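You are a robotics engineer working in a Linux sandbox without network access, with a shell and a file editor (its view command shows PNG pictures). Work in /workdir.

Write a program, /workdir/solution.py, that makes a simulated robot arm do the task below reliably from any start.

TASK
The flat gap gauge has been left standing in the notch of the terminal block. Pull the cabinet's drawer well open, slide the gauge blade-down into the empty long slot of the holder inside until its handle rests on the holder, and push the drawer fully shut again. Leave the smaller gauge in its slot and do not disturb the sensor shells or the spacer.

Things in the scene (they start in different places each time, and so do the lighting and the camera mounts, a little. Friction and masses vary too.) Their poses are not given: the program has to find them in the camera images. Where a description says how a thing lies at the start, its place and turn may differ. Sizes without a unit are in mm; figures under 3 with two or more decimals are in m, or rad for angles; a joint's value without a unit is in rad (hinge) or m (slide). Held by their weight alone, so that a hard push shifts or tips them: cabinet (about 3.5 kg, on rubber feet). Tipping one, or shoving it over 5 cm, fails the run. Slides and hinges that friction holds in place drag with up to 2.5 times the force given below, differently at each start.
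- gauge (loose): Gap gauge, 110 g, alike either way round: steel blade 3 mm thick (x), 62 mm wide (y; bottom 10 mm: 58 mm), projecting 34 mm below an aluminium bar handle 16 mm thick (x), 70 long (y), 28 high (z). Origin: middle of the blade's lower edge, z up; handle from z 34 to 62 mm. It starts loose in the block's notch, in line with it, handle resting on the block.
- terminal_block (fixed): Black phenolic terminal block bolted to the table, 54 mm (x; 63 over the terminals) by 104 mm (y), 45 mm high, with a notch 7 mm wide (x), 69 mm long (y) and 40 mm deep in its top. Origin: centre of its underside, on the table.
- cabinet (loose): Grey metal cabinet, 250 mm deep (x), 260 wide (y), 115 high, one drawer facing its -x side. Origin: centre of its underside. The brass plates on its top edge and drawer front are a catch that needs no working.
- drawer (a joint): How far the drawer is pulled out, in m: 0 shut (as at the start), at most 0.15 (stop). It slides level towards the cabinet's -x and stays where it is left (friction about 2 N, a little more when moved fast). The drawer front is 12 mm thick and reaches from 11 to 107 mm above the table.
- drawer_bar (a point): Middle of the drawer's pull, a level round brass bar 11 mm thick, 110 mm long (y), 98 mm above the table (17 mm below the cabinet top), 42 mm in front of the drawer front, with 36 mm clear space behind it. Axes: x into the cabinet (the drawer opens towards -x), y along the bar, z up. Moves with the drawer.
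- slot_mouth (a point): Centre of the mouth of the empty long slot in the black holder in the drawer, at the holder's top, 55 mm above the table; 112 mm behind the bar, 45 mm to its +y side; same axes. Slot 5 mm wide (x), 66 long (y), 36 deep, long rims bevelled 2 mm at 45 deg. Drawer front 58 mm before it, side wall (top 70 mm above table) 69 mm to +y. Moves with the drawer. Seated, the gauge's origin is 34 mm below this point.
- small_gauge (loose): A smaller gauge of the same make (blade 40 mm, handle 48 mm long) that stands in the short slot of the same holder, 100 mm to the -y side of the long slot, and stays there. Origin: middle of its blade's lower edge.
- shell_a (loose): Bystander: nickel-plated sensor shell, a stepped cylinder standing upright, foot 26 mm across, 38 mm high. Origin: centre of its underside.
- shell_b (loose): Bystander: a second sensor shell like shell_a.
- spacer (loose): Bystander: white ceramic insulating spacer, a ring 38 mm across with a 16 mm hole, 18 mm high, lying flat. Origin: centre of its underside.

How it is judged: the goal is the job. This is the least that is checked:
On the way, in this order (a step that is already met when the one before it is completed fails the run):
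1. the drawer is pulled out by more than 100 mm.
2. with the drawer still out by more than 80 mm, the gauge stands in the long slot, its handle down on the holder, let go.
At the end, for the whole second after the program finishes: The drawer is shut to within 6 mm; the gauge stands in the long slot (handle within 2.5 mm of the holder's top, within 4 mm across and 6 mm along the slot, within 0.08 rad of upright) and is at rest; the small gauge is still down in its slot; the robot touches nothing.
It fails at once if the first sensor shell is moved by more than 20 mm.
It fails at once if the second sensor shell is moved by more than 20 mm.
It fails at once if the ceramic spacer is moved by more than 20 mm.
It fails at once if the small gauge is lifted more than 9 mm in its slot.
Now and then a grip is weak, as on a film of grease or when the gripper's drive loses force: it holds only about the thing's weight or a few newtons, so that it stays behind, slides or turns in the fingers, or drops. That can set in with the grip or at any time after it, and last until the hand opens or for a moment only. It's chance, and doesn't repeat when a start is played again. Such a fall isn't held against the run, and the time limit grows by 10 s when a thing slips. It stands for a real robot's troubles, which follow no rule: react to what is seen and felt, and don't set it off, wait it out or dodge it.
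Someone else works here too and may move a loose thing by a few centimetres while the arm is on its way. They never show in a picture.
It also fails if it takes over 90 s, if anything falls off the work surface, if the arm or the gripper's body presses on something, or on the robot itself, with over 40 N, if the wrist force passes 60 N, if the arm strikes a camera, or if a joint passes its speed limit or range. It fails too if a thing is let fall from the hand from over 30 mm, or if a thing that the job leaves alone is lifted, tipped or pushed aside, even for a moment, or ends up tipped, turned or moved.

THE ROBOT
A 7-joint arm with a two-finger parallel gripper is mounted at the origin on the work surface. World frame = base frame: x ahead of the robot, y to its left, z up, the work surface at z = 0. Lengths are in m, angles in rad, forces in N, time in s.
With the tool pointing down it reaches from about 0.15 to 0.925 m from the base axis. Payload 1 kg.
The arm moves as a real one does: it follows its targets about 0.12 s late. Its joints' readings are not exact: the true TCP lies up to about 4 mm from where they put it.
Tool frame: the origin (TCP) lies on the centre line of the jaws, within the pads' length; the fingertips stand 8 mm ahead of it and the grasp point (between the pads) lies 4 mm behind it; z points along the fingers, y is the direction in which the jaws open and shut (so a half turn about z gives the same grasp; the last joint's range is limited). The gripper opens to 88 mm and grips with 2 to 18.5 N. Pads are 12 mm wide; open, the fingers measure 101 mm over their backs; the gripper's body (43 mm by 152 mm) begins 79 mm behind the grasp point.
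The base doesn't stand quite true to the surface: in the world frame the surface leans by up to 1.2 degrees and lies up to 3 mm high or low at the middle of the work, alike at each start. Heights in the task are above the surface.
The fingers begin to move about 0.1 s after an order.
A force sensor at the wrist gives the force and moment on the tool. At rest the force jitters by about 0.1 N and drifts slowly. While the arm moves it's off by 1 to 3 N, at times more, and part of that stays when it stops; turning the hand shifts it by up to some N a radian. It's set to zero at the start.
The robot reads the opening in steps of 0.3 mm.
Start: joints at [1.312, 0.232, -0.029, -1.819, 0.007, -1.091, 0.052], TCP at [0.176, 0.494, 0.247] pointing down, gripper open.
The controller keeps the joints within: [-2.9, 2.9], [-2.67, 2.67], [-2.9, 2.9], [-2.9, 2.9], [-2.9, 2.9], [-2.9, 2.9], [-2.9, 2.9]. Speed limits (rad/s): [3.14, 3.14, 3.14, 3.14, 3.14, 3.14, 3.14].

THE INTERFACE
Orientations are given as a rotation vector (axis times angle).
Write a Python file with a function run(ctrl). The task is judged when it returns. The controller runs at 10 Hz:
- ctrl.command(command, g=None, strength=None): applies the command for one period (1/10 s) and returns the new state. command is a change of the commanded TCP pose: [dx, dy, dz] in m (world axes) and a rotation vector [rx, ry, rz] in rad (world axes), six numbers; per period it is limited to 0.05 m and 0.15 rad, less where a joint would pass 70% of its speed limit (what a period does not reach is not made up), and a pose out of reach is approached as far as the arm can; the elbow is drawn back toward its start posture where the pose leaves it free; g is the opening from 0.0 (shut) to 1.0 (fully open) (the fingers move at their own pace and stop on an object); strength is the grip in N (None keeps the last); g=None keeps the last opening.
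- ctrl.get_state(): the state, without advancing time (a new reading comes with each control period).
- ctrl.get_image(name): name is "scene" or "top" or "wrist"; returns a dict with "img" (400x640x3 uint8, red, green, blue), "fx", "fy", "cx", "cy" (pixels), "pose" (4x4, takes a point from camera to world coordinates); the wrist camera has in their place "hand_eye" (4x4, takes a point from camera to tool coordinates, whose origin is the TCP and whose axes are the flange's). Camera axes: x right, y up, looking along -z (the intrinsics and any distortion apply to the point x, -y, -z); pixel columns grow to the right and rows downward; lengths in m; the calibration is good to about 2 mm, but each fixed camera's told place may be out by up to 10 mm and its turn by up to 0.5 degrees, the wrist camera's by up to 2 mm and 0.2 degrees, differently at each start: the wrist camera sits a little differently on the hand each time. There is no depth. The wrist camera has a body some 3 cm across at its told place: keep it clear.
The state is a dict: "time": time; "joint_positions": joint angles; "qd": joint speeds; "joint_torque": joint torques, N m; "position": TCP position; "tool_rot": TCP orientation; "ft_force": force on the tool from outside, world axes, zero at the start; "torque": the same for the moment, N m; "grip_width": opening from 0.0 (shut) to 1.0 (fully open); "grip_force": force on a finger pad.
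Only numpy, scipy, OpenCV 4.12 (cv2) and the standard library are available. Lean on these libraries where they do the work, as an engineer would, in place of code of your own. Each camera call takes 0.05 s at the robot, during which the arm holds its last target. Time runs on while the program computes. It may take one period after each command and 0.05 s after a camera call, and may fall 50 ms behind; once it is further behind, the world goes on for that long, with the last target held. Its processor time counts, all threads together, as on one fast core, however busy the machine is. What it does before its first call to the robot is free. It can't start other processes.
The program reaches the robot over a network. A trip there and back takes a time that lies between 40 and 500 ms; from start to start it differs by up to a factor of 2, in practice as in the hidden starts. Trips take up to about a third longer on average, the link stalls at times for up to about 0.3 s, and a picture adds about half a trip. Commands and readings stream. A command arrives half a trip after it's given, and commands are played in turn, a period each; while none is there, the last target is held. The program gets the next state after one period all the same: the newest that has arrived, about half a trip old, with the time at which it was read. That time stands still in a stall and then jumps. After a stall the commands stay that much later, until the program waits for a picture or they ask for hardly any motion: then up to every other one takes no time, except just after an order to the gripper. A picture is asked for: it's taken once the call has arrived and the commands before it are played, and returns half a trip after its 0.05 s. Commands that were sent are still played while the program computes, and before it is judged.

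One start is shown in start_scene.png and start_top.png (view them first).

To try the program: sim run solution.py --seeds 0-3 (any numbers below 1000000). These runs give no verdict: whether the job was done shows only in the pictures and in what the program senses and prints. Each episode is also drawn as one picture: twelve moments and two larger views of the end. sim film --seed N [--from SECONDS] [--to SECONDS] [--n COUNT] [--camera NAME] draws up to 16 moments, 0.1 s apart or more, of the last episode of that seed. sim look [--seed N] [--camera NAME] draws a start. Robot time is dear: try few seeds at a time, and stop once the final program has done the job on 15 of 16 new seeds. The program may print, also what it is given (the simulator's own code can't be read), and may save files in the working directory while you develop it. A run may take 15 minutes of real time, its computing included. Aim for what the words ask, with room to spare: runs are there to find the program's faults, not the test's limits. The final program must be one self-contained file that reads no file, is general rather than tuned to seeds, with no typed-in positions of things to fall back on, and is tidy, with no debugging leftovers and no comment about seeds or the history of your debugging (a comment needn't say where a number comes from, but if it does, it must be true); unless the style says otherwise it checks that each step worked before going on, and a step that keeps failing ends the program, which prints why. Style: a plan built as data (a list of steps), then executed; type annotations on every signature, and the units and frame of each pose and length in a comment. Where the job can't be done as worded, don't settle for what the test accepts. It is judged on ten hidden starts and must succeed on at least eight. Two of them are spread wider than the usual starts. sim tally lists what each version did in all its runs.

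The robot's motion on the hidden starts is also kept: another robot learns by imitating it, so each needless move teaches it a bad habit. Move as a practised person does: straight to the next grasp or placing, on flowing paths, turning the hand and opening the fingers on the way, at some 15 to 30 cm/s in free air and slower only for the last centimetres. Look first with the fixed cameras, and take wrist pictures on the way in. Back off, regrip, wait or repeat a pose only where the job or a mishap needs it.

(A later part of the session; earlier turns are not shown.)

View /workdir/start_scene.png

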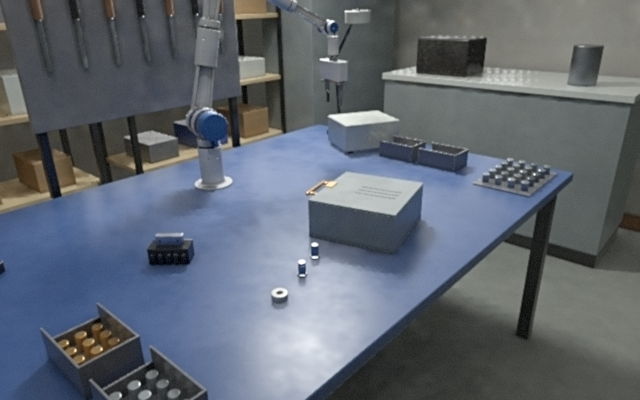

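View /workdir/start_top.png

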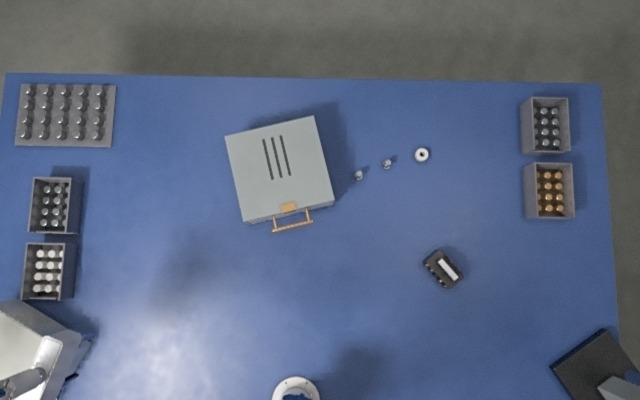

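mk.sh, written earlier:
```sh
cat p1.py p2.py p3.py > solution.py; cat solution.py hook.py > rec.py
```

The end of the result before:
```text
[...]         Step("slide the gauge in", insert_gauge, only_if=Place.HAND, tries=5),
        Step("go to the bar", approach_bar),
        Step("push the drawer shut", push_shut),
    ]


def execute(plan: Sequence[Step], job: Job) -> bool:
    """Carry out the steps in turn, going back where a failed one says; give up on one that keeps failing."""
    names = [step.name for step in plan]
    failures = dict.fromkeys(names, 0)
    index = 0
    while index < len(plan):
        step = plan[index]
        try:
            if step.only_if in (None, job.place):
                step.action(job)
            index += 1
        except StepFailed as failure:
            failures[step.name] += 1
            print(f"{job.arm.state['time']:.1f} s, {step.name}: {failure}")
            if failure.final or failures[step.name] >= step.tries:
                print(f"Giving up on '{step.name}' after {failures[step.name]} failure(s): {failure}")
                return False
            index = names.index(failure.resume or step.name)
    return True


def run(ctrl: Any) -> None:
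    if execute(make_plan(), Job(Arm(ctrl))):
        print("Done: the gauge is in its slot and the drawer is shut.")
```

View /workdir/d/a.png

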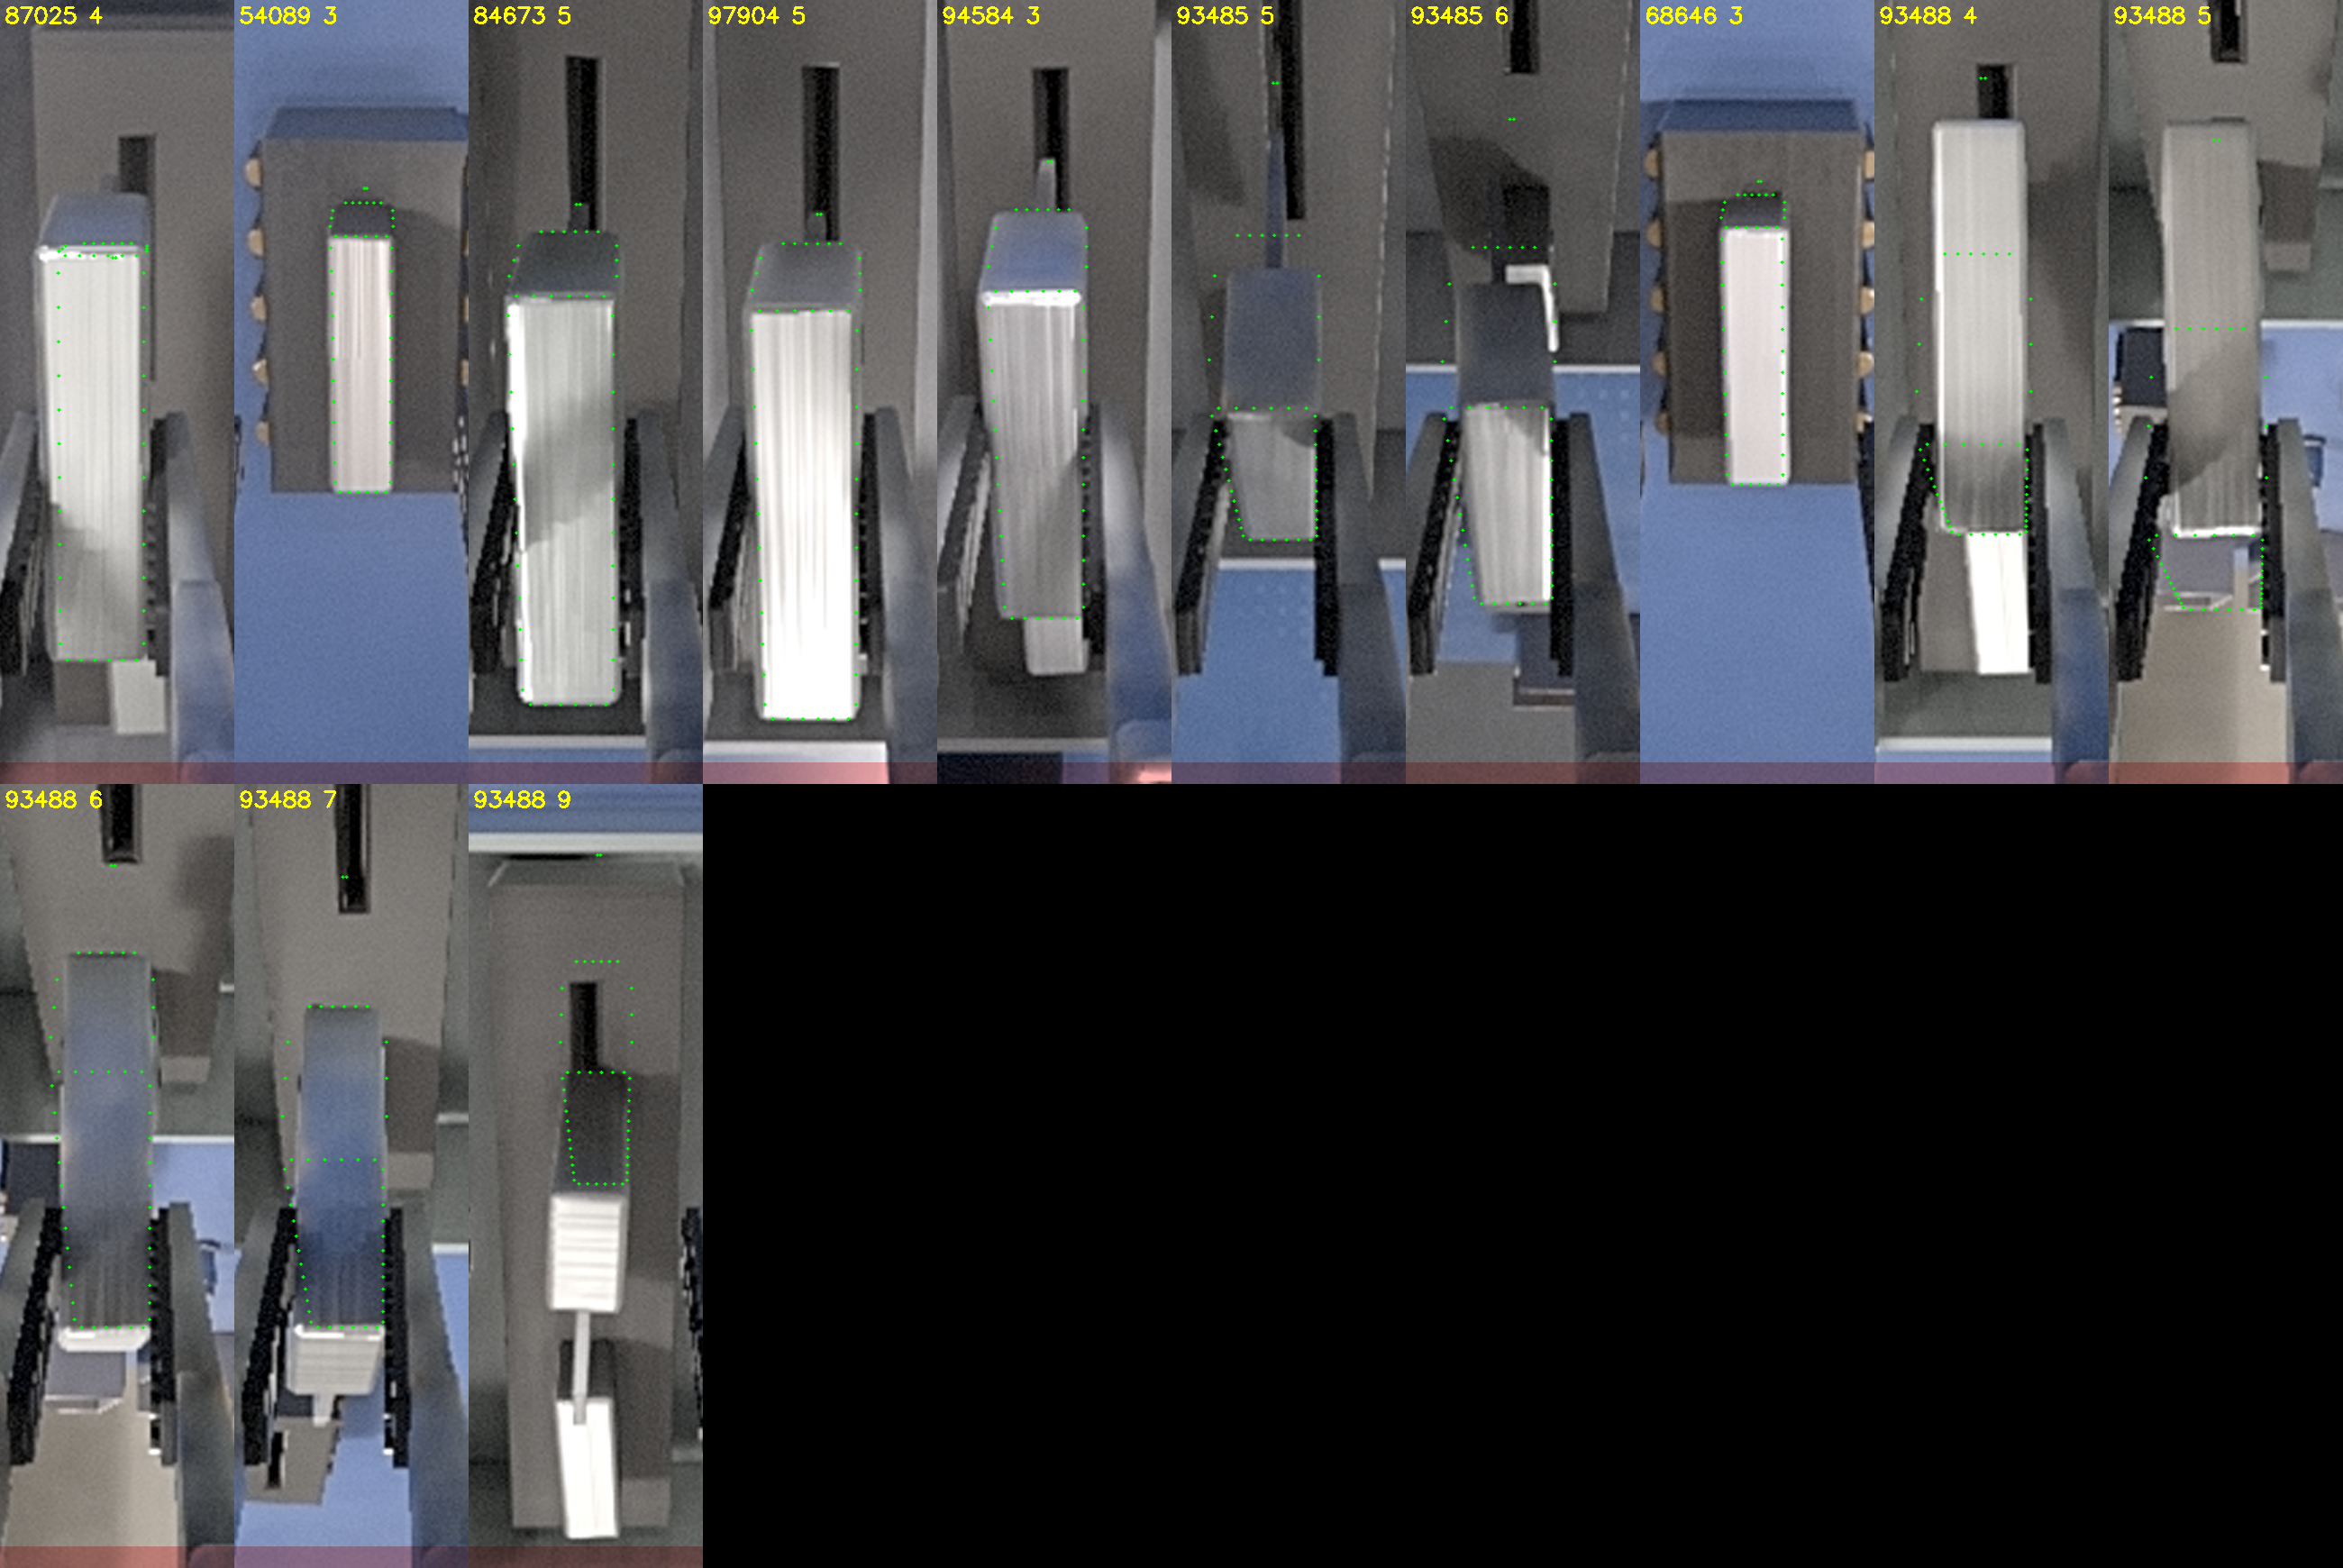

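```bash
cd /workdir && sh mk.sh; wc -l solution.py; cat -n solution.py | sed -n 1,480p
```

```bash
cd /workdir && cat -n solution.py | sed -n 481,820p
```

```bash
cd /workdir && cat -n solution.py | sed -n '821,$p'; cat ed.py mk.sh hook.py; sim tally
```

```text
1133 solution.py
     1	"""Put the gap gauge away: open the drawer, stand the gauge in its slot, shut the drawer.
     2	
     3	Units are m, rad, N and s unless a comment says mm or px. A pose is a 4x4 matrix that takes a
     4	point from a thing's own frame to the world (robot base) frame unless its comment names another.
     5	
     6	Own frames, all with z up:
     7	  drawer  origin on the table under the middle of the bar, x into the cabinet, y along the bar
     8	  case    the cabinet's housing; the same as the drawer frame when the drawer is shut
     9	  block   origin in the middle of its underside, y along the notch
    10	  gauge   origin in the middle of the blade's lower edge, y along the handle
    11	"""
    12	from __future__ import annotations
    13	
    14	from dataclasses import dataclass, field
    15	from enum import Enum, auto
    16	from functools import cached_property
    17	from itertools import pairwise, product
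    18	from typing import Any, Callable, NoReturn, Sequence
    19	
    20	import cv2
    21	import numpy as np
    22	from scipy.interpolate import make_interp_spline
    23	from scipy.ndimage import maximum_filter1d
    24	from scipy.spatial.transform import Rotation
    25	
    26	cv2.setNumThreads(1)
    27	
    28	Array = np.ndarray
    29	Vector = Sequence[float]
    30	MM = 0.001
    31	
    32	
    33	class StepFailed(Exception):
    34	    """A step did not work. `resume` names the step to go back to; `final` says not to try again."""
    35	
    36	    def __init__(self, why: str, resume: str | None = None, final: bool = False) -> None:
    37	        super().__init__(why)
    38	        self.resume, self.final = resume, final
    39	
    40	
    41	# ---------------------------------------------------------------------------------- geometry
    42	
    43	def frame(shift: Vector = (0, 0, 0), turn: Vector = (0, 0, 0)) -> Array:
    44	    """The pose with this translation (m) and rotation vector (rad)."""
    45	    pose = np.eye(4)
    46	    pose[:3, :3] = Rotation.from_rotvec(turn).as_matrix()
    47	    pose[:3, 3] = shift
    48	    return pose
    49	
    50	
    51	def transform(pose: Array, points: Array) -> Array:
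    52	    """Points (..., 3) taken through a pose."""
    53	    return points @ pose[:3, :3].T + pose[:3, 3]
    54	
    55	
    56	def difference(start: Array, end: Array) -> Array:
    57	    """Translation (m) and rotation vector (rad) from one pose to another, in the first one's axes."""
    58	    step = np.linalg.inv(start) @ end
    59	    return np.r_[step[:3, 3], Rotation.from_matrix(step[:3, :3]).as_rotvec()]
    60	
    61	
    62	def raised(pose: Array, height: float) -> Array:
    63	    """The pose moved up by `height` (m, world z)."""
    64	    return frame((0, 0, height)) @ pose
    65	
    66	
    67	def box(x: Vector, y: Vector, z: Vector) -> Array:
    68	    """The eight corners (m) of a box given by its extents (mm)."""
    69	    return np.array(list(product(x, y, z))) * MM
    70	
    71	
    72	def unit(vectors: Array) -> Array:
    73	    """Vectors (..., n) scaled to length one."""
    74	    return vectors / np.maximum(np.linalg.norm(vectors, axis=-1, keepdims=True), 1e-12)
    75	
    76	
    77	# ------------------------------------------------------------------------------- edge models
    78	# A model is an array with a row per sample point on the edges of a thing, in its own frame:
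    79	# position (3, m), direction of the edge (3), radius (m), weight. A radius other than zero marks
    80	# the outline of a round brass rod with that axis; its sign says which side.
    81	
    82	def edge(start: Vector, end: Vector, count: int, weight: float = 1.0, radius: float = 0.0) -> Array:
    83	    """`count` samples of a straight edge; `start`, `end` and `radius` in mm."""
    84	    first, span = np.array(start) * MM, np.subtract(end, start) * MM
    85	    points = first + np.outer((np.arange(count) + 0.5) / count, span)
    86	    return np.hstack([points, np.tile([*unit(span), radius * MM, weight], (count, 1))])
    87	
    88	
    89	def outline(x: Vector, y: Vector, z: float, counts: tuple[int, int], weight: float = 1.0) -> Array:
    90	    """A level rectangle (mm), with `counts` samples on each side along x and along y."""
    91	    return np.vstack([edge((x[0], v, z), (x[1], v, z), counts[0], weight) for v in y]
    92	                     + [edge((u, y[0], z), (u, y[1], z), counts[1], weight) for u in x])
    93	
    94	
    95	def moved(model: Array, pose: Array) -> Array:
    96	    """A model taken through a pose."""
    97	    return np.hstack([transform(pose, model[:, :3]), model[:, 3:6] @ pose[:3, :3].T, model[:, 6:]])
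    98	
    99	
   100	# Sizes in mm; those that the task does not give were measured in wrist pictures.
   101	PULL = np.vstack(
   102	    [edge((0, -42, 98), (0, 42, 98), 10, radius=5.5 * side) for side in (-1, 1)]
   103	    + [edge((-1, 55 * side, 98), (1, 55 * side, 98), 2, radius=5.5 * side) for side in (-1, 1)]
   104	    + [edge((9, y, 98), (30, y, 98), 4, radius=4 * side) for y in (-47, 47) for side in (-1, 1)])
   105	TRAY = np.vstack([
   106	    edge((42.6, 25, 107), (42.6, 115, 107), 8), edge((53.7, -100, 107), (53.7, 115, 107), 14),  # front
   107	    edge((85, 114, 70), (150, 114, 70), 6), edge((85, 118, 70), (150, 118, 70), 6),             # side wall
   108	    edge((87.3, -20, 55), (87.3, 98, 55), 10), edge((136.7, -20, 55), (136.7, 98, 55), 10)])    # holder
   109	SLOT = np.vstack([edge((x, 14, 53), (x, 77, 53), 12) for x in (109.5, 114.5)]
   110	                 + [edge((110.5, y, 55), (113.5, y, 55), 3, 3.0) for y in (12, 78)])
   111	CASE = np.vstack(
   112	    [outline((42, 292), (-130, 130), 115, (16, 16)), outline((41.6, 63.3), (-20, 20), 117, (3, 4))]
   113	    + [outline((137, 257), (y - 3.5, y + 3.5), 115, (8, 1)) for y in (-25, 0, 25)])
   114	BLOCK = outline((-27, 27), (-52, 52), 45, (8, 12))
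   115	HANDLE = outline((-7.6, 7.6), (-34.7, 34.4), 61.7, (6, 12))         # its top, as it looks from afar
   116	HANDLE_FLAT = outline((-7.1, 7.1), (-34.7, 34.4), 61.7, (6, 12))    # close up, its rounded edges show dark
   117	# The end of the gauge that faces the wrist camera: the handle's end face and the blade's corner.
   118	GAUGE_END = np.vstack([
   119	    edge((-5.5, 34.6, 34.4), (5.5, 34.6, 34.4), 6),
   120	    edge((-7.6, 34.6, 38), (-7.6, 34.6, 58), 3), edge((7.6, 34.6, 38), (7.6, 34.6, 58), 3),
   121	    edge((-0.7, 29, 0), (0.7, 29, 0), 2)])
   122	
   123	
   124	# ------------------------------------------------------------------------------------ vision
   125	
   126	@dataclass
   127	class View:
   128	    """One picture and where it was taken from."""
   129	    image: Array        # 400 x 640 x 3, red, green, blue
   130	    focal: Array        # px
   131	    centre: Array       # px
   132	    pose: Array         # camera to world; the camera looks along its -z
   133	    hidden: Array       # per pixel: not zero where something is known to be in the way
   134	    tool: Array         # tool to world at that moment
   135	
   136	    def project(self, points: Array) -> Array:
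   137	        """Pixel columns and rows (..., 2) of world points (..., 3)."""
   138	        local = (points - self.pose[:3, 3]) @ self.pose[:3, :3]
   139	        return self.centre + self.focal * local[..., :2] * (-1, 1) / np.minimum(local[..., 2:], -MM)
   140	
   141	    def hide(self, corners: Array) -> None:
   142	        """Disregard the pixels behind a convex body, given by its world points."""
   143	        hull = cv2.convexHull(np.clip(self.project(corners), -5000, 5000).round().astype(np.int32))
   144	        cv2.fillConvexPoly(self.hidden, hull, 1)
   145	
   146	    def shows(self, pixels: Array) -> Array:
   147	        """Which of these pixels (n, 2) are in the picture and not hidden."""
   148	        inner = np.clip(pixels, 4, np.subtract(self.hidden.shape[::-1], 5))
   149	        columns, rows = inner.round().astype(int).T
   150	        return (inner == pixels).all(axis=1) & (self.hidden[rows, columns] == 0)
   151	
   152	    @cached_property
   153	    def colours(self) -> Array:
   154	        """The picture with noise smoothed and contrast in the dark parts raised."""
   155	        return cv2.GaussianBlur(cv2.sqrt(self.image.astype(np.float32) + 10), (0, 0), 0.7)
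   156	
   157	    @cached_property
   158	    def grain(self) -> Array:
   159	        """Per pixel, the cosine and sine of twice the edge normal's angle, fading where no edge is."""
   160	        gx, gy = (cv2.Sobel(self.colours, -1, *order, scale=1 / 8) for order in ((1, 0), (0, 1)))
   161	        xx, yy, xy = (cv2.transform(a * b, np.ones((1, 3))) for a, b in ((gx, gx), (gy, gy), (gx, gy)))
   162	        scale = (self.hidden == 0) / (xx + yy + np.float32(0.15))
   163	        return cv2.merge([(xx - yy) * scale, 2 * xy * scale])
   164	
   165	
   166	def sample(image: Array, pixels: Array) -> Array:
   167	    """The image interpolated at an array (rows, columns, 2) of pixel positions."""
   168	    return cv2.remap(image, pixels.astype(np.float32), None, cv2.INTER_LINEAR,
   169	                     borderMode=cv2.BORDER_REPLICATE)
   170	
   171	
   172	def trace(view: View, model: Array, pose: Array) -> tuple[Array, Array, Array]:
   173	    """A model's world points, their pixels, and the edges' normals in the picture (out of a rod)."""
   174	    points, along, radius = np.split(moved(model, pose)[:, :7], [3, 6], axis=1)
   175	    across = unit(np.cross(along, points - view.pose[:3, 3]))
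   176	    points = points + radius * across
   177	    pixels = view.project(points)
   178	    normals = unit(view.project(points + MM * along) - pixels)[:, ::-1] * (1, -1)
   179	    outward = view.project(points + MM * across * np.where(radius < 0, -1, 1)) - pixels
   180	    return points, pixels, normals * np.sign((normals * outward).sum(axis=1, keepdims=True))
   181	
   182	
   183	def doubled(normals: Array) -> Array:
   184	    """Unit vectors (n, 2) at twice the angle, as in `View.grain`."""
   185	    return np.c_[normals[:, 0] ** 2 - normals[:, 1] ** 2, 2 * normals[:, 0] * normals[:, 1]]
   186	
   187	
   188	def search(view: View, model: Array, poses: Sequence[Array], reach: Vector, step: float) -> Array:
   189	    """The pose that best fits the picture's edges.
   190	
   191	    Each of `poses` is tried shifted by up to `reach` (m, own axes), in steps of `step` (m).
   192	    """
   193	    distance = np.linalg.norm(transform(poses[0], model[:, :3]).mean(axis=0) - view.pose[:3, 3])
   194	    grain = cv2.GaussianBlur(view.grain, (0, 0), max(0.6, 0.55 * step * view.focal[0] / distance))
   195	    axes = [np.arange(-(r // step), r // step + 1) * step for r in reach]
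   196	    shifts = np.stack(np.meshgrid(*axes), axis=-1).reshape(-1, 3).astype(np.float32)
   197	    best_score, best_pose = -np.inf, poses[0]
   198	    for pose in poses:
   199	        points, pixels, normals = trace(view, model, pose)
   200	        slopes = (view.project(points[:, None] + MM * pose[:3, :3].T) - pixels[:, None]) / MM
   201	        places = shifts @ slopes.astype(np.float32) + pixels[:, None].astype(np.float32)
   202	        found = cv2.remap(grain, places, None, cv2.INTER_NEAREST)
   203	        scores = (found @ (doubled(normals) * model[:, 7:]).astype(np.float32)[:, :, None]).sum(axis=0)
   204	        if scores.max() > best_score:
   205	            best_score, best_pose = scores.max(), pose @ frame(shifts[scores.argmax()])
   206	    return best_pose
   207	
   208	
   209	def edge_offsets(view: View, pixels: Array, normals: Array, brass: Array, reach: int) -> Array:
   210	    """How far (px) along each normal the picture's own edge lies; NaN where there is none."""
   211	    steps = np.arange(-reach - 2, reach + 3)
   212	    lines = pixels[:, None] + steps[:, None] * normals[:, None]
   213	    sideways = (normals[:, ::-1] * (1, -1))[:, None]
   214	    profiles = sum(sample(view.colours, lines + k * sideways) for k in (-1.2, 0, 1.2)) / 3
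   215	    slope = (profiles[:, 2:] - profiles[:, :-2]) / 2
   216	    strength = np.where(brass[:, None], slope[..., 2] - slope[..., 0], np.linalg.norm(slope, axis=2))
   217	    left, middle, right = strength[:, :-2], strength[:, 1:-1], strength[:, 2:]
   218	    peaks = (middle >= left) & (middle > right) & (middle > 0.2)
   219	    merit = peaks * middle * np.exp(-(steps[2:-2] / reach) ** 2)
   220	    pick = np.arange(len(pixels)), merit.argmax(axis=1)
   221	    fraction = (right - left)[pick] / np.maximum(2 * (2 * middle - left - right)[pick], 1e-6)
   222	    return np.where(peaks[pick], steps[2:-2][pick[1]] + fraction, np.nan)
   223	
   224	
   225	def fit(view: View, model: Array, pose: Array, spread: Vector,
   226	        prior: Array | None = None) -> tuple[Array, float]:
   227	    """Refine a pose on the picture's edges; return it and the share of the model that was seen.
   228	
   229	    `spread` is how far the thing may lie from `prior` (by default `pose`), in its own axes:
   230	    three lengths (m) and three angles (rad).
   231	    """
   232	    prior = pose if prior is None else prior
   233	    stiffness = np.diag(1 / np.square(spread))
   234	    support = 0.0
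   235	    for reach in (5, 4, 3, 2):
   236	        points, pixels, normals = trace(view, model, pose)
   237	        shown = view.shows(pixels)
   238	        offsets = edge_offsets(view, pixels, normals, model[:, 6] != 0, reach)
   239	        used = shown & np.isfinite(offsets)
   240	        if used.sum() < 8:
   241	            return pose, 0.0
   242	        points, pixels, normals, offsets = points[used], pixels[used], normals[used], offsets[used]
   243	        axes = np.broadcast_to(pose[:3, :3].T, (len(points), 3, 3))
   244	        motions = np.concatenate([axes, np.cross(axes, (points - pose[:3, 3])[:, None])], axis=1)
   245	        flow = (view.project(points[:, None] + 1e-5 * motions) - pixels[:, None]) / 1e-5
   246	        jacobian = (flow * normals[:, None]).sum(axis=2)
   247	        pull = stiffness @ difference(pose, prior)
   248	        change = np.zeros(6)
   249	        for _ in range(5):      # least squares, reweighted so that stray edges count for little
   250	            weights = model[used, 7] / (1 + ((offsets - jacobian @ change) / (0.3 * reach)) ** 2)
   251	            change = np.linalg.solve(jacobian.T * weights @ jacobian + stiffness,
   252	                                     jacobian.T * weights @ offsets + pull)
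   253	        pose = pose @ frame(change[:3], change[3:])
   254	        support = (np.abs(offsets - jacobian @ change) < 1.4).sum() / shown.sum()
   255	    return pose, float(support)
   256	
   257	
   258	def agreement(view: View, model: Array, pose: Array) -> float:
   259	    """How well (up to 1) the picture's edges within 1 px of a model's run the same way."""
   260	    _, pixels, normals = trace(view, model, pose)
   261	    found = sample(view.grain, pixels[:, None] + np.array([[-1], [0], [1]]) * normals[:, None])
   262	    return float(np.average((found * doubled(normals)[:, None]).sum(axis=2).max(axis=1), weights=model[:, 7]))
   263	
   264	
   265	def turned(pose: Array, limit: float, step: float, axis: Vector = (0, 0, 1)) -> list[Array]:
   266	    """The pose turned about one of its own axes by steps up to +-`limit` (rad)."""
   267	    count = round(limit / step)
   268	    return [pose @ frame(turn=np.multiply(axis, k * step)) for k in range(-count, count + 1)]
   269	
   270	
   271	def locate(view: View, model: Array, guess: Array, reach: float, turn: float) -> tuple[Array, float]:
   272	    """Find a thing that stands level within `reach` (m) and `turn` (rad) of a guess, as `fit` does."""
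   273	    rough = search(view, model, turned(guess, turn, 0.05), (reach, reach, 0), 0.003)
   274	    near = search(view, model, turned(rough, 0.04, 0.02), (0.004, 0.004, 0), 0.001)
   275	    level = frame(near[:3, 3], (0, 0, np.arctan2(near[1, 0], near[0, 0])))
   276	    return fit(view, model, near, (0.02, 0.02, 0.005, 0.005, 0.005, 0.1), level)
   277	
   278	
   279	def plan_view(view: View, height: float, corner: Vector, size: Vector, cell: float) -> Array:
   280	    """The picture laid flat at a height (m): rows along world x, columns along y, from `corner` (m)."""
   281	    x, y = (start + np.arange(0, length, cell) for start, length in zip(corner, size))
   282	    points = np.stack(np.broadcast_arrays(x[:, None], y, height), axis=-1)
   283	    return sample(view.image, view.project(points)).astype(np.float32)
   284	
   285	
   286	def match_pattern(feature: Array, pattern: Sequence[Vector], corner: Vector, cell: float,
   287	                  headings: Array) -> Array:
   288	    """The pose on the table at which a plan view's feature looks most like a pattern.
   289	
   290	    The pattern is a list of rectangles: x from, x to, y from, y to (mm, own frame), value.
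   291	    """
   292	    half = round(0.072 / cell)
   293	    x, y = np.mgrid[-half:half + 1, -half:half + 1] * cell / MM
   294	    best_score, best_pose = -np.inf, np.eye(4)
   295	    for heading in headings:
   296	        u, v = np.cos(heading) * x + np.sin(heading) * y, np.cos(heading) * y - np.sin(heading) * x
   297	        template = sum(value * np.clip(np.minimum.reduce([u - u0, u1 - u, v - v0, v1 - v]) * MM / cell + 0.5, 0, 1)
   298	                       for u0, u1, v0, v1, value in pattern).astype(np.float32)
   299	        _, score, _, (column, row) = cv2.minMaxLoc(cv2.matchTemplate(feature, template, cv2.TM_CCOEFF_NORMED))
   300	        if score > best_score:
   301	            place = np.add(corner, np.add((row, column), half) * cell)
   302	            best_score, best_pose = score, frame((*place, 0), (0, 0, heading))
   303	    return best_pose
   304	
   305	
   306	BRASS_PATTERN = [(-5.5, 5.5, -58, 58, 1), (5.5, 40, 43, 51, 0.7), (5.5, 40, -51, -43, 0.7), (42, 66, -21, 21, 0.7)]
   307	BLOCK_PATTERN = [(-31, 31, -54, 54, -1), (-10, 10, -34, 34, 0.5)]
   308	SHUT_CABINET = np.vstack([PULL, CASE])
   309	IN_NOTCH = frame((0, 0, 0.011))                 # the gauge at rest in the block's frame
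   310	LOADED_BLOCK = np.vstack([BLOCK, moved(HANDLE, IN_NOTCH)])
   311	UPRIGHT_GAUGE = np.vstack([HANDLE_FLAT, GAUGE_END])
   312	
   313	
   314	
   315	def cross_edges(view: View, gauge: Array, lanes: Array, height: float, along: Array) -> Array:
   316	    """Strength (0 to 1) of edges that cross all lanes of a level strip, at each place `along` it.
   317	
   318	    In the gauge frame (m): `lanes` holds a row of x per lane, `height` is z, `along` is y.
   319	    """
   320	    points = np.stack(np.broadcast_arrays(lanes.reshape(-1, 1), along, height), axis=-1)
   321	    strips = sample(view.colours, view.project(transform(gauge, points))).reshape(*lanes.shape, -1, 3)
   322	    slope = np.linalg.norm(np.gradient(strips.mean(axis=1), along / MM, axis=1), axis=2).min(axis=0)
   323	    return slope / (slope + 0.6)
   324	
   325	
   326	def find_upright_gauge(view: View, expected: Array, rise: Vector, drift: float) -> Array:
   327	    """The pose of the gauge, seen end on, that is at or near an expected one.
   328	
   329	    It may have turned in the blade's plane, moved up by `rise` (m: from, to) and moved along by
   330	    about `drift` (m). The handle's three cross edges and the blade's corner tell how: its sides do
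   331	    not, for the brushed metal has lengthwise streaks all over.
   332	    """
   333	    start = search(view, UPRIGHT_GAUGE, [expected], (0.003, 0.005, 0), 0.0007)
   334	    still, _ = fit(view, UPRIGHT_GAUGE, start, (0.003, 0.004, 0.002, 0.008, 0.002, 0.004), expected)
   335	    plane = expected @ frame((difference(expected, still)[0], 0, 0))
   336	
   337	    # Points of the blade's plane are complex numbers y + iz (m) in the frame `plane`.
   338	    middle, eye = 0.048j, complex(*transform(np.linalg.inv(plane), view.pose[:3, 3])[1:])
   339	    along = np.arange(-0.08, 0.09, 0.0003)
   340	    handle = cross_edges(view, plane, np.linspace(-5.5, 5.5, 12).reshape(3, 4) * MM, middle.imag, along)
   341	    blade = cross_edges(view, plane, np.array([[-0.5, 0, 0.5]]) * MM, 0.0, along)
   342	    clutter = np.cumsum((handle == maximum_filter1d(handle, 9)) * np.maximum(handle - 0.35, 0))
   343	
   344	    y, z, pitch = np.meshgrid(np.linspace(-3, 3, 25) * drift, np.arange(*rise, 0.0006), np.arange(-0.6, 0.8, 0.015))
   345	    turn = np.exp(1j * pitch)
   346	    shift = y + 0.5j * z * (1 + turn)   # of the handle's middle; the pads' contact, about which it turns, moves half as far
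   347	
   348	    def place(point: complex, height: float = middle.imag) -> Array:
   349	        """Where along the strip at `height` a point of the gauge would show, for every shift and pitch."""
   350	        ray = (point - middle) * turn + middle + shift - eye
   351	        return eye.real + ray.real * (height - eye.imag) / ray.imag
   352	
   353	    far, near, low = (place(point) for point in (-0.0347 + 0.0617j, 0.0343 + 0.0617j, 0.0346 + 0.0344j))
   354	    end = np.interp(low, along, handle) + np.interp(place(0.029, 0.0), along, blade) / 2
   355	    edges = np.interp(far, along, handle) + np.interp(near, along, handle) + np.where(low > near + 0.002, end, 0.3)
   356	    stray = np.interp(near - 0.003, along, clutter) - np.interp(far + 0.002, along, clutter)
   357	    scores = edges - 2 * stray - 0.05 * (y / drift) ** 2 - 0.3 * np.abs(pitch)
   358	    best = np.unravel_index(scores.argmax(), scores.shape)
   359	
   360	    # Shadows make stray edges too, so they do not count against the gauge being where it was expected.
   361	    offset = difference(plane @ frame((0, 0, middle.imag)), still @ frame((0, 0, middle.imag)))
   362	    as_still = (np.abs(shift - complex(*offset[1:3])) < 0.0015) & (np.abs(pitch - offset[3]) < 0.025)
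   363	    if scores[best] < edges[as_still].max(initial=-np.inf) + 0.3:
   364	        return still
   365	    origin = middle + shift[best] - middle * turn[best]
   366	    return plane @ frame((0, origin.real, origin.imag), (pitch[best], 0, 0))
   367	
   368	
   369	@dataclass(frozen=True, eq=False)
   370	class Lie:
   371	    """A way for the gauge to rest on the table, in a level frame under the middle of its handle.
   372	
   373	    A quarter turn about that frame's y brings the blade a quarter turn nearer to pointing down.
   374	    """
   375	    gauge: Array        # gauge to that frame
   376	    edges: Array        # those seen from above, gauge frame
   377	    width: float        # m, of the handle along y
   378	    grip_height: float  # m above the table
   379	
   380	
   381	def lying(height: float, turn: Vector) -> Array:
   382	    """The gauge with the middle of its handle at `height` (m), turned about x, then y, then z (degrees)."""
   383	    return frame((0, 0, height), Rotation.from_euler("xyz", turn, degrees=True).as_rotvec()) @ frame((0, 0, -0.048))
   384	
   385	
   386	def polyline(*corners: Vector) -> Array:
   387	    """Edges from corner to corner (mm), sampled every 5 mm."""
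   388	    return np.vstack([edge(a, b, round(np.linalg.norm(np.subtract(a, b)) / 5)) for a, b in pairwise(corners)])
   389	
   390	
   391	FLAT = Lie(lying(0.008, (0, -90, 0)), np.vstack([
   392	    polyline((8, -35, 34), (8, -35, 62), (8, 35, 62), (8, 35, 34), (8, -35, 34)),
   393	    polyline((1.5, -31, 32), (1.5, -31, 10), (1.5, -29, 0), (1.5, 29, 0), (1.5, 31, 10), (1.5, 31, 32))]), 0.070, 0.016)
   394	ON_END = Lie(lying(0.035, (90, 0, -90)), np.vstack([
   395	    polyline((-7.5, 35, 34), (-7.5, 35, 62), (7.5, 35, 62), (7.5, 35, 34), (-7.5, 35, 34)),
   396	    polyline((-1.5, 31, 33), (-1.5, 31, 1)), polyline((1.5, 31, 33), (1.5, 31, 1))]), 0.016, 0.037)
   397	BLADE_UP = Lie(lying(0.014, (180, 0, 90)), np.vstack([
   398	    polyline((-7.5, -35, 34), (-7.5, 35, 34), (7.5, 35, 34), (7.5, -35, 34), (-7.5, -35, 34)),
   399	    polyline((-1.5, -29, 0), (-1.5, 29, 0)), polyline((1.5, -29, 0), (1.5, 29, 0))]), 0.016, 0.018)
   400	
   401	
   402	def find_fallen_gauge(view: View, around: Array) -> tuple[float, Lie, Array]:
   403	    """Seek the gauge on the table around a level pose, seen from straight above.
   404	
   405	    Returns the `agreement` of the best match, the way it lies, and that lie's frame in the world.
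   406	    """
   407	    matches = []
   408	    for lie in (FLAT, ON_END, BLADE_UP):
   409	        model = moved(lie.edges, lie.gauge)
   410	        rough = search(view, model, turned(around, np.pi, 0.13), (0.16, 0.16, 0), 0.003)
   411	        spot, _ = locate(view, model, rough, 0.004, 0.1)
   412	        matches.append((agreement(view, model, spot), lie, spot))
   413	    return max(matches, key=lambda match: match[0])
   414	
   415	
   416	def survey_table(view: View) -> tuple[tuple[Array, float], tuple[Array, float]]:
   417	    """The drawer and the block in the top camera's picture, each as `fit` gives it."""
   418	    corner, size, cell = (0.1, -0.7), (0.9, 1.4), 0.005     # m, world: what the arm can reach ahead
   419	    red, _, blue = cv2.split(plan_view(view, 0.105, corner, size, cell))
   420	    brass = np.clip(red - blue, 0, 60) + 0.02 * red
   421	    drawer = match_pattern(brass, BRASS_PATTERN, corner, cell, np.arange(-1.5, 1.55, 0.1))
   422	    red, _, blue = cv2.split(plan_view(view, 0.04, corner, size, cell))
   423	    table = np.clip(blue - red, 0, 40) / 40 + np.minimum(blue, 130) / 130 + 0.0002 * red
   424	    block = match_pattern(table, BLOCK_PATTERN, corner, cell, np.arange(-1.5, 1.6, 0.15))
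   425	    return locate(view, SHUT_CABINET, drawer, 0.016, 0.1), locate(view, LOADED_BLOCK, block, 0.016, 0.15)
   426	
   427	
   428	# ------------------------------------------------------------------------------------ motion
   429	
   430	PERIOD = 0.1            # s
   431	FREE, NEAR, FINE = 0.28, 0.12, 0.035    # m/s: in free air, close to things, into contact
   432	ACCELERATION = 0.8      # m/s^2
   433	TURN_LEVER = 0.21       # m of path that one rad of turning counts for
   434	PICTURE_AGE = 0.1       # s
   435	FULL_OPENING = 0.088    # m
   436	GRIP_FORCE = 16.0       # N
   437	DOWN = frame(turn=(np.pi, 0, 0))        # tool pointing down with its x along the world's x
   438	
   439	
   440	@dataclass(frozen=True)
   441	class Waypoint:
   442	    pose: Array                 # tool to world
   443	    speed: float = FREE         # m/s on the way there
   444	    blend: float = 0.0          # m before and after it over which the corner is rounded
   445	
   446	
   447	def wrist_turn(pose: Array) -> float:
   448	    """How far (rad, within +-pi) the hand in this tool pose is turned from facing away from the base."""
   449	    jaws, place = complex(*pose[:2, 1]), complex(*pose[:2, 3])
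   450	    return float(np.angle(1j * jaws / place))
   451	
   452	
   453	def to_coordinates(pose: Array) -> Array:
   454	    """A tool pose as position (m), heading (rad) and remaining tilt (rotation vector, rad).
   455	
   456	    The heading is counted so that a straight line between two poses never winds the wrist past its stop.
   457	    """
   458	    heading = np.arctan2(pose[1, 3], pose[0, 3]) + wrist_turn(pose)
   459	    tilt = frame(turn=(0, 0, -heading)) @ pose @ DOWN
   460	    return np.r_[pose[:3, 3], heading, Rotation.from_matrix(tilt[:3, :3]).as_rotvec()]
   461	
   462	
   463	def from_coordinates(values: Array) -> Array:
   464	    """The inverse of `to_coordinates`."""
   465	    return frame(values[:3], (0, 0, values[3])) @ frame(turn=values[4:]) @ DOWN
   466	
   467	
   468	def trajectory(start: Array, route: Sequence[Waypoint]) -> list[Array]:
   469	    """Tool poses, one per period, along a route with rounded corners, from rest to rest."""
   470	    scale = np.r_[np.ones(3), np.full(4, TURN_LEVER)]
   471	    nodes = np.array([to_coordinates(pose) for pose in [start, *(w.pose for w in route)]]) * scale
   472	    pieces, limits, begin = [], [], nodes[0]
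   473	    u = (1 - np.cos(np.linspace(0, np.pi, 60, endpoint=False)))[:, None] / 2    # densest at the ends
   474	    for index, waypoint in enumerate(route, start=1):
   475	        corner, last = nodes[index], index == len(route)
   476	        before = after = corner
   477	        if not last:
   478	            onward = (nodes[index + 1] - corner) * (0.5 if route[index].blend else 1.0)
   479	            before = corner + unit(begin - corner) * min(waypoint.blend, np.linalg.norm(begin - corner))
   480	            after = corner + unit(onward) * min(waypoint.blend, np.linalg.norm(onward))
```

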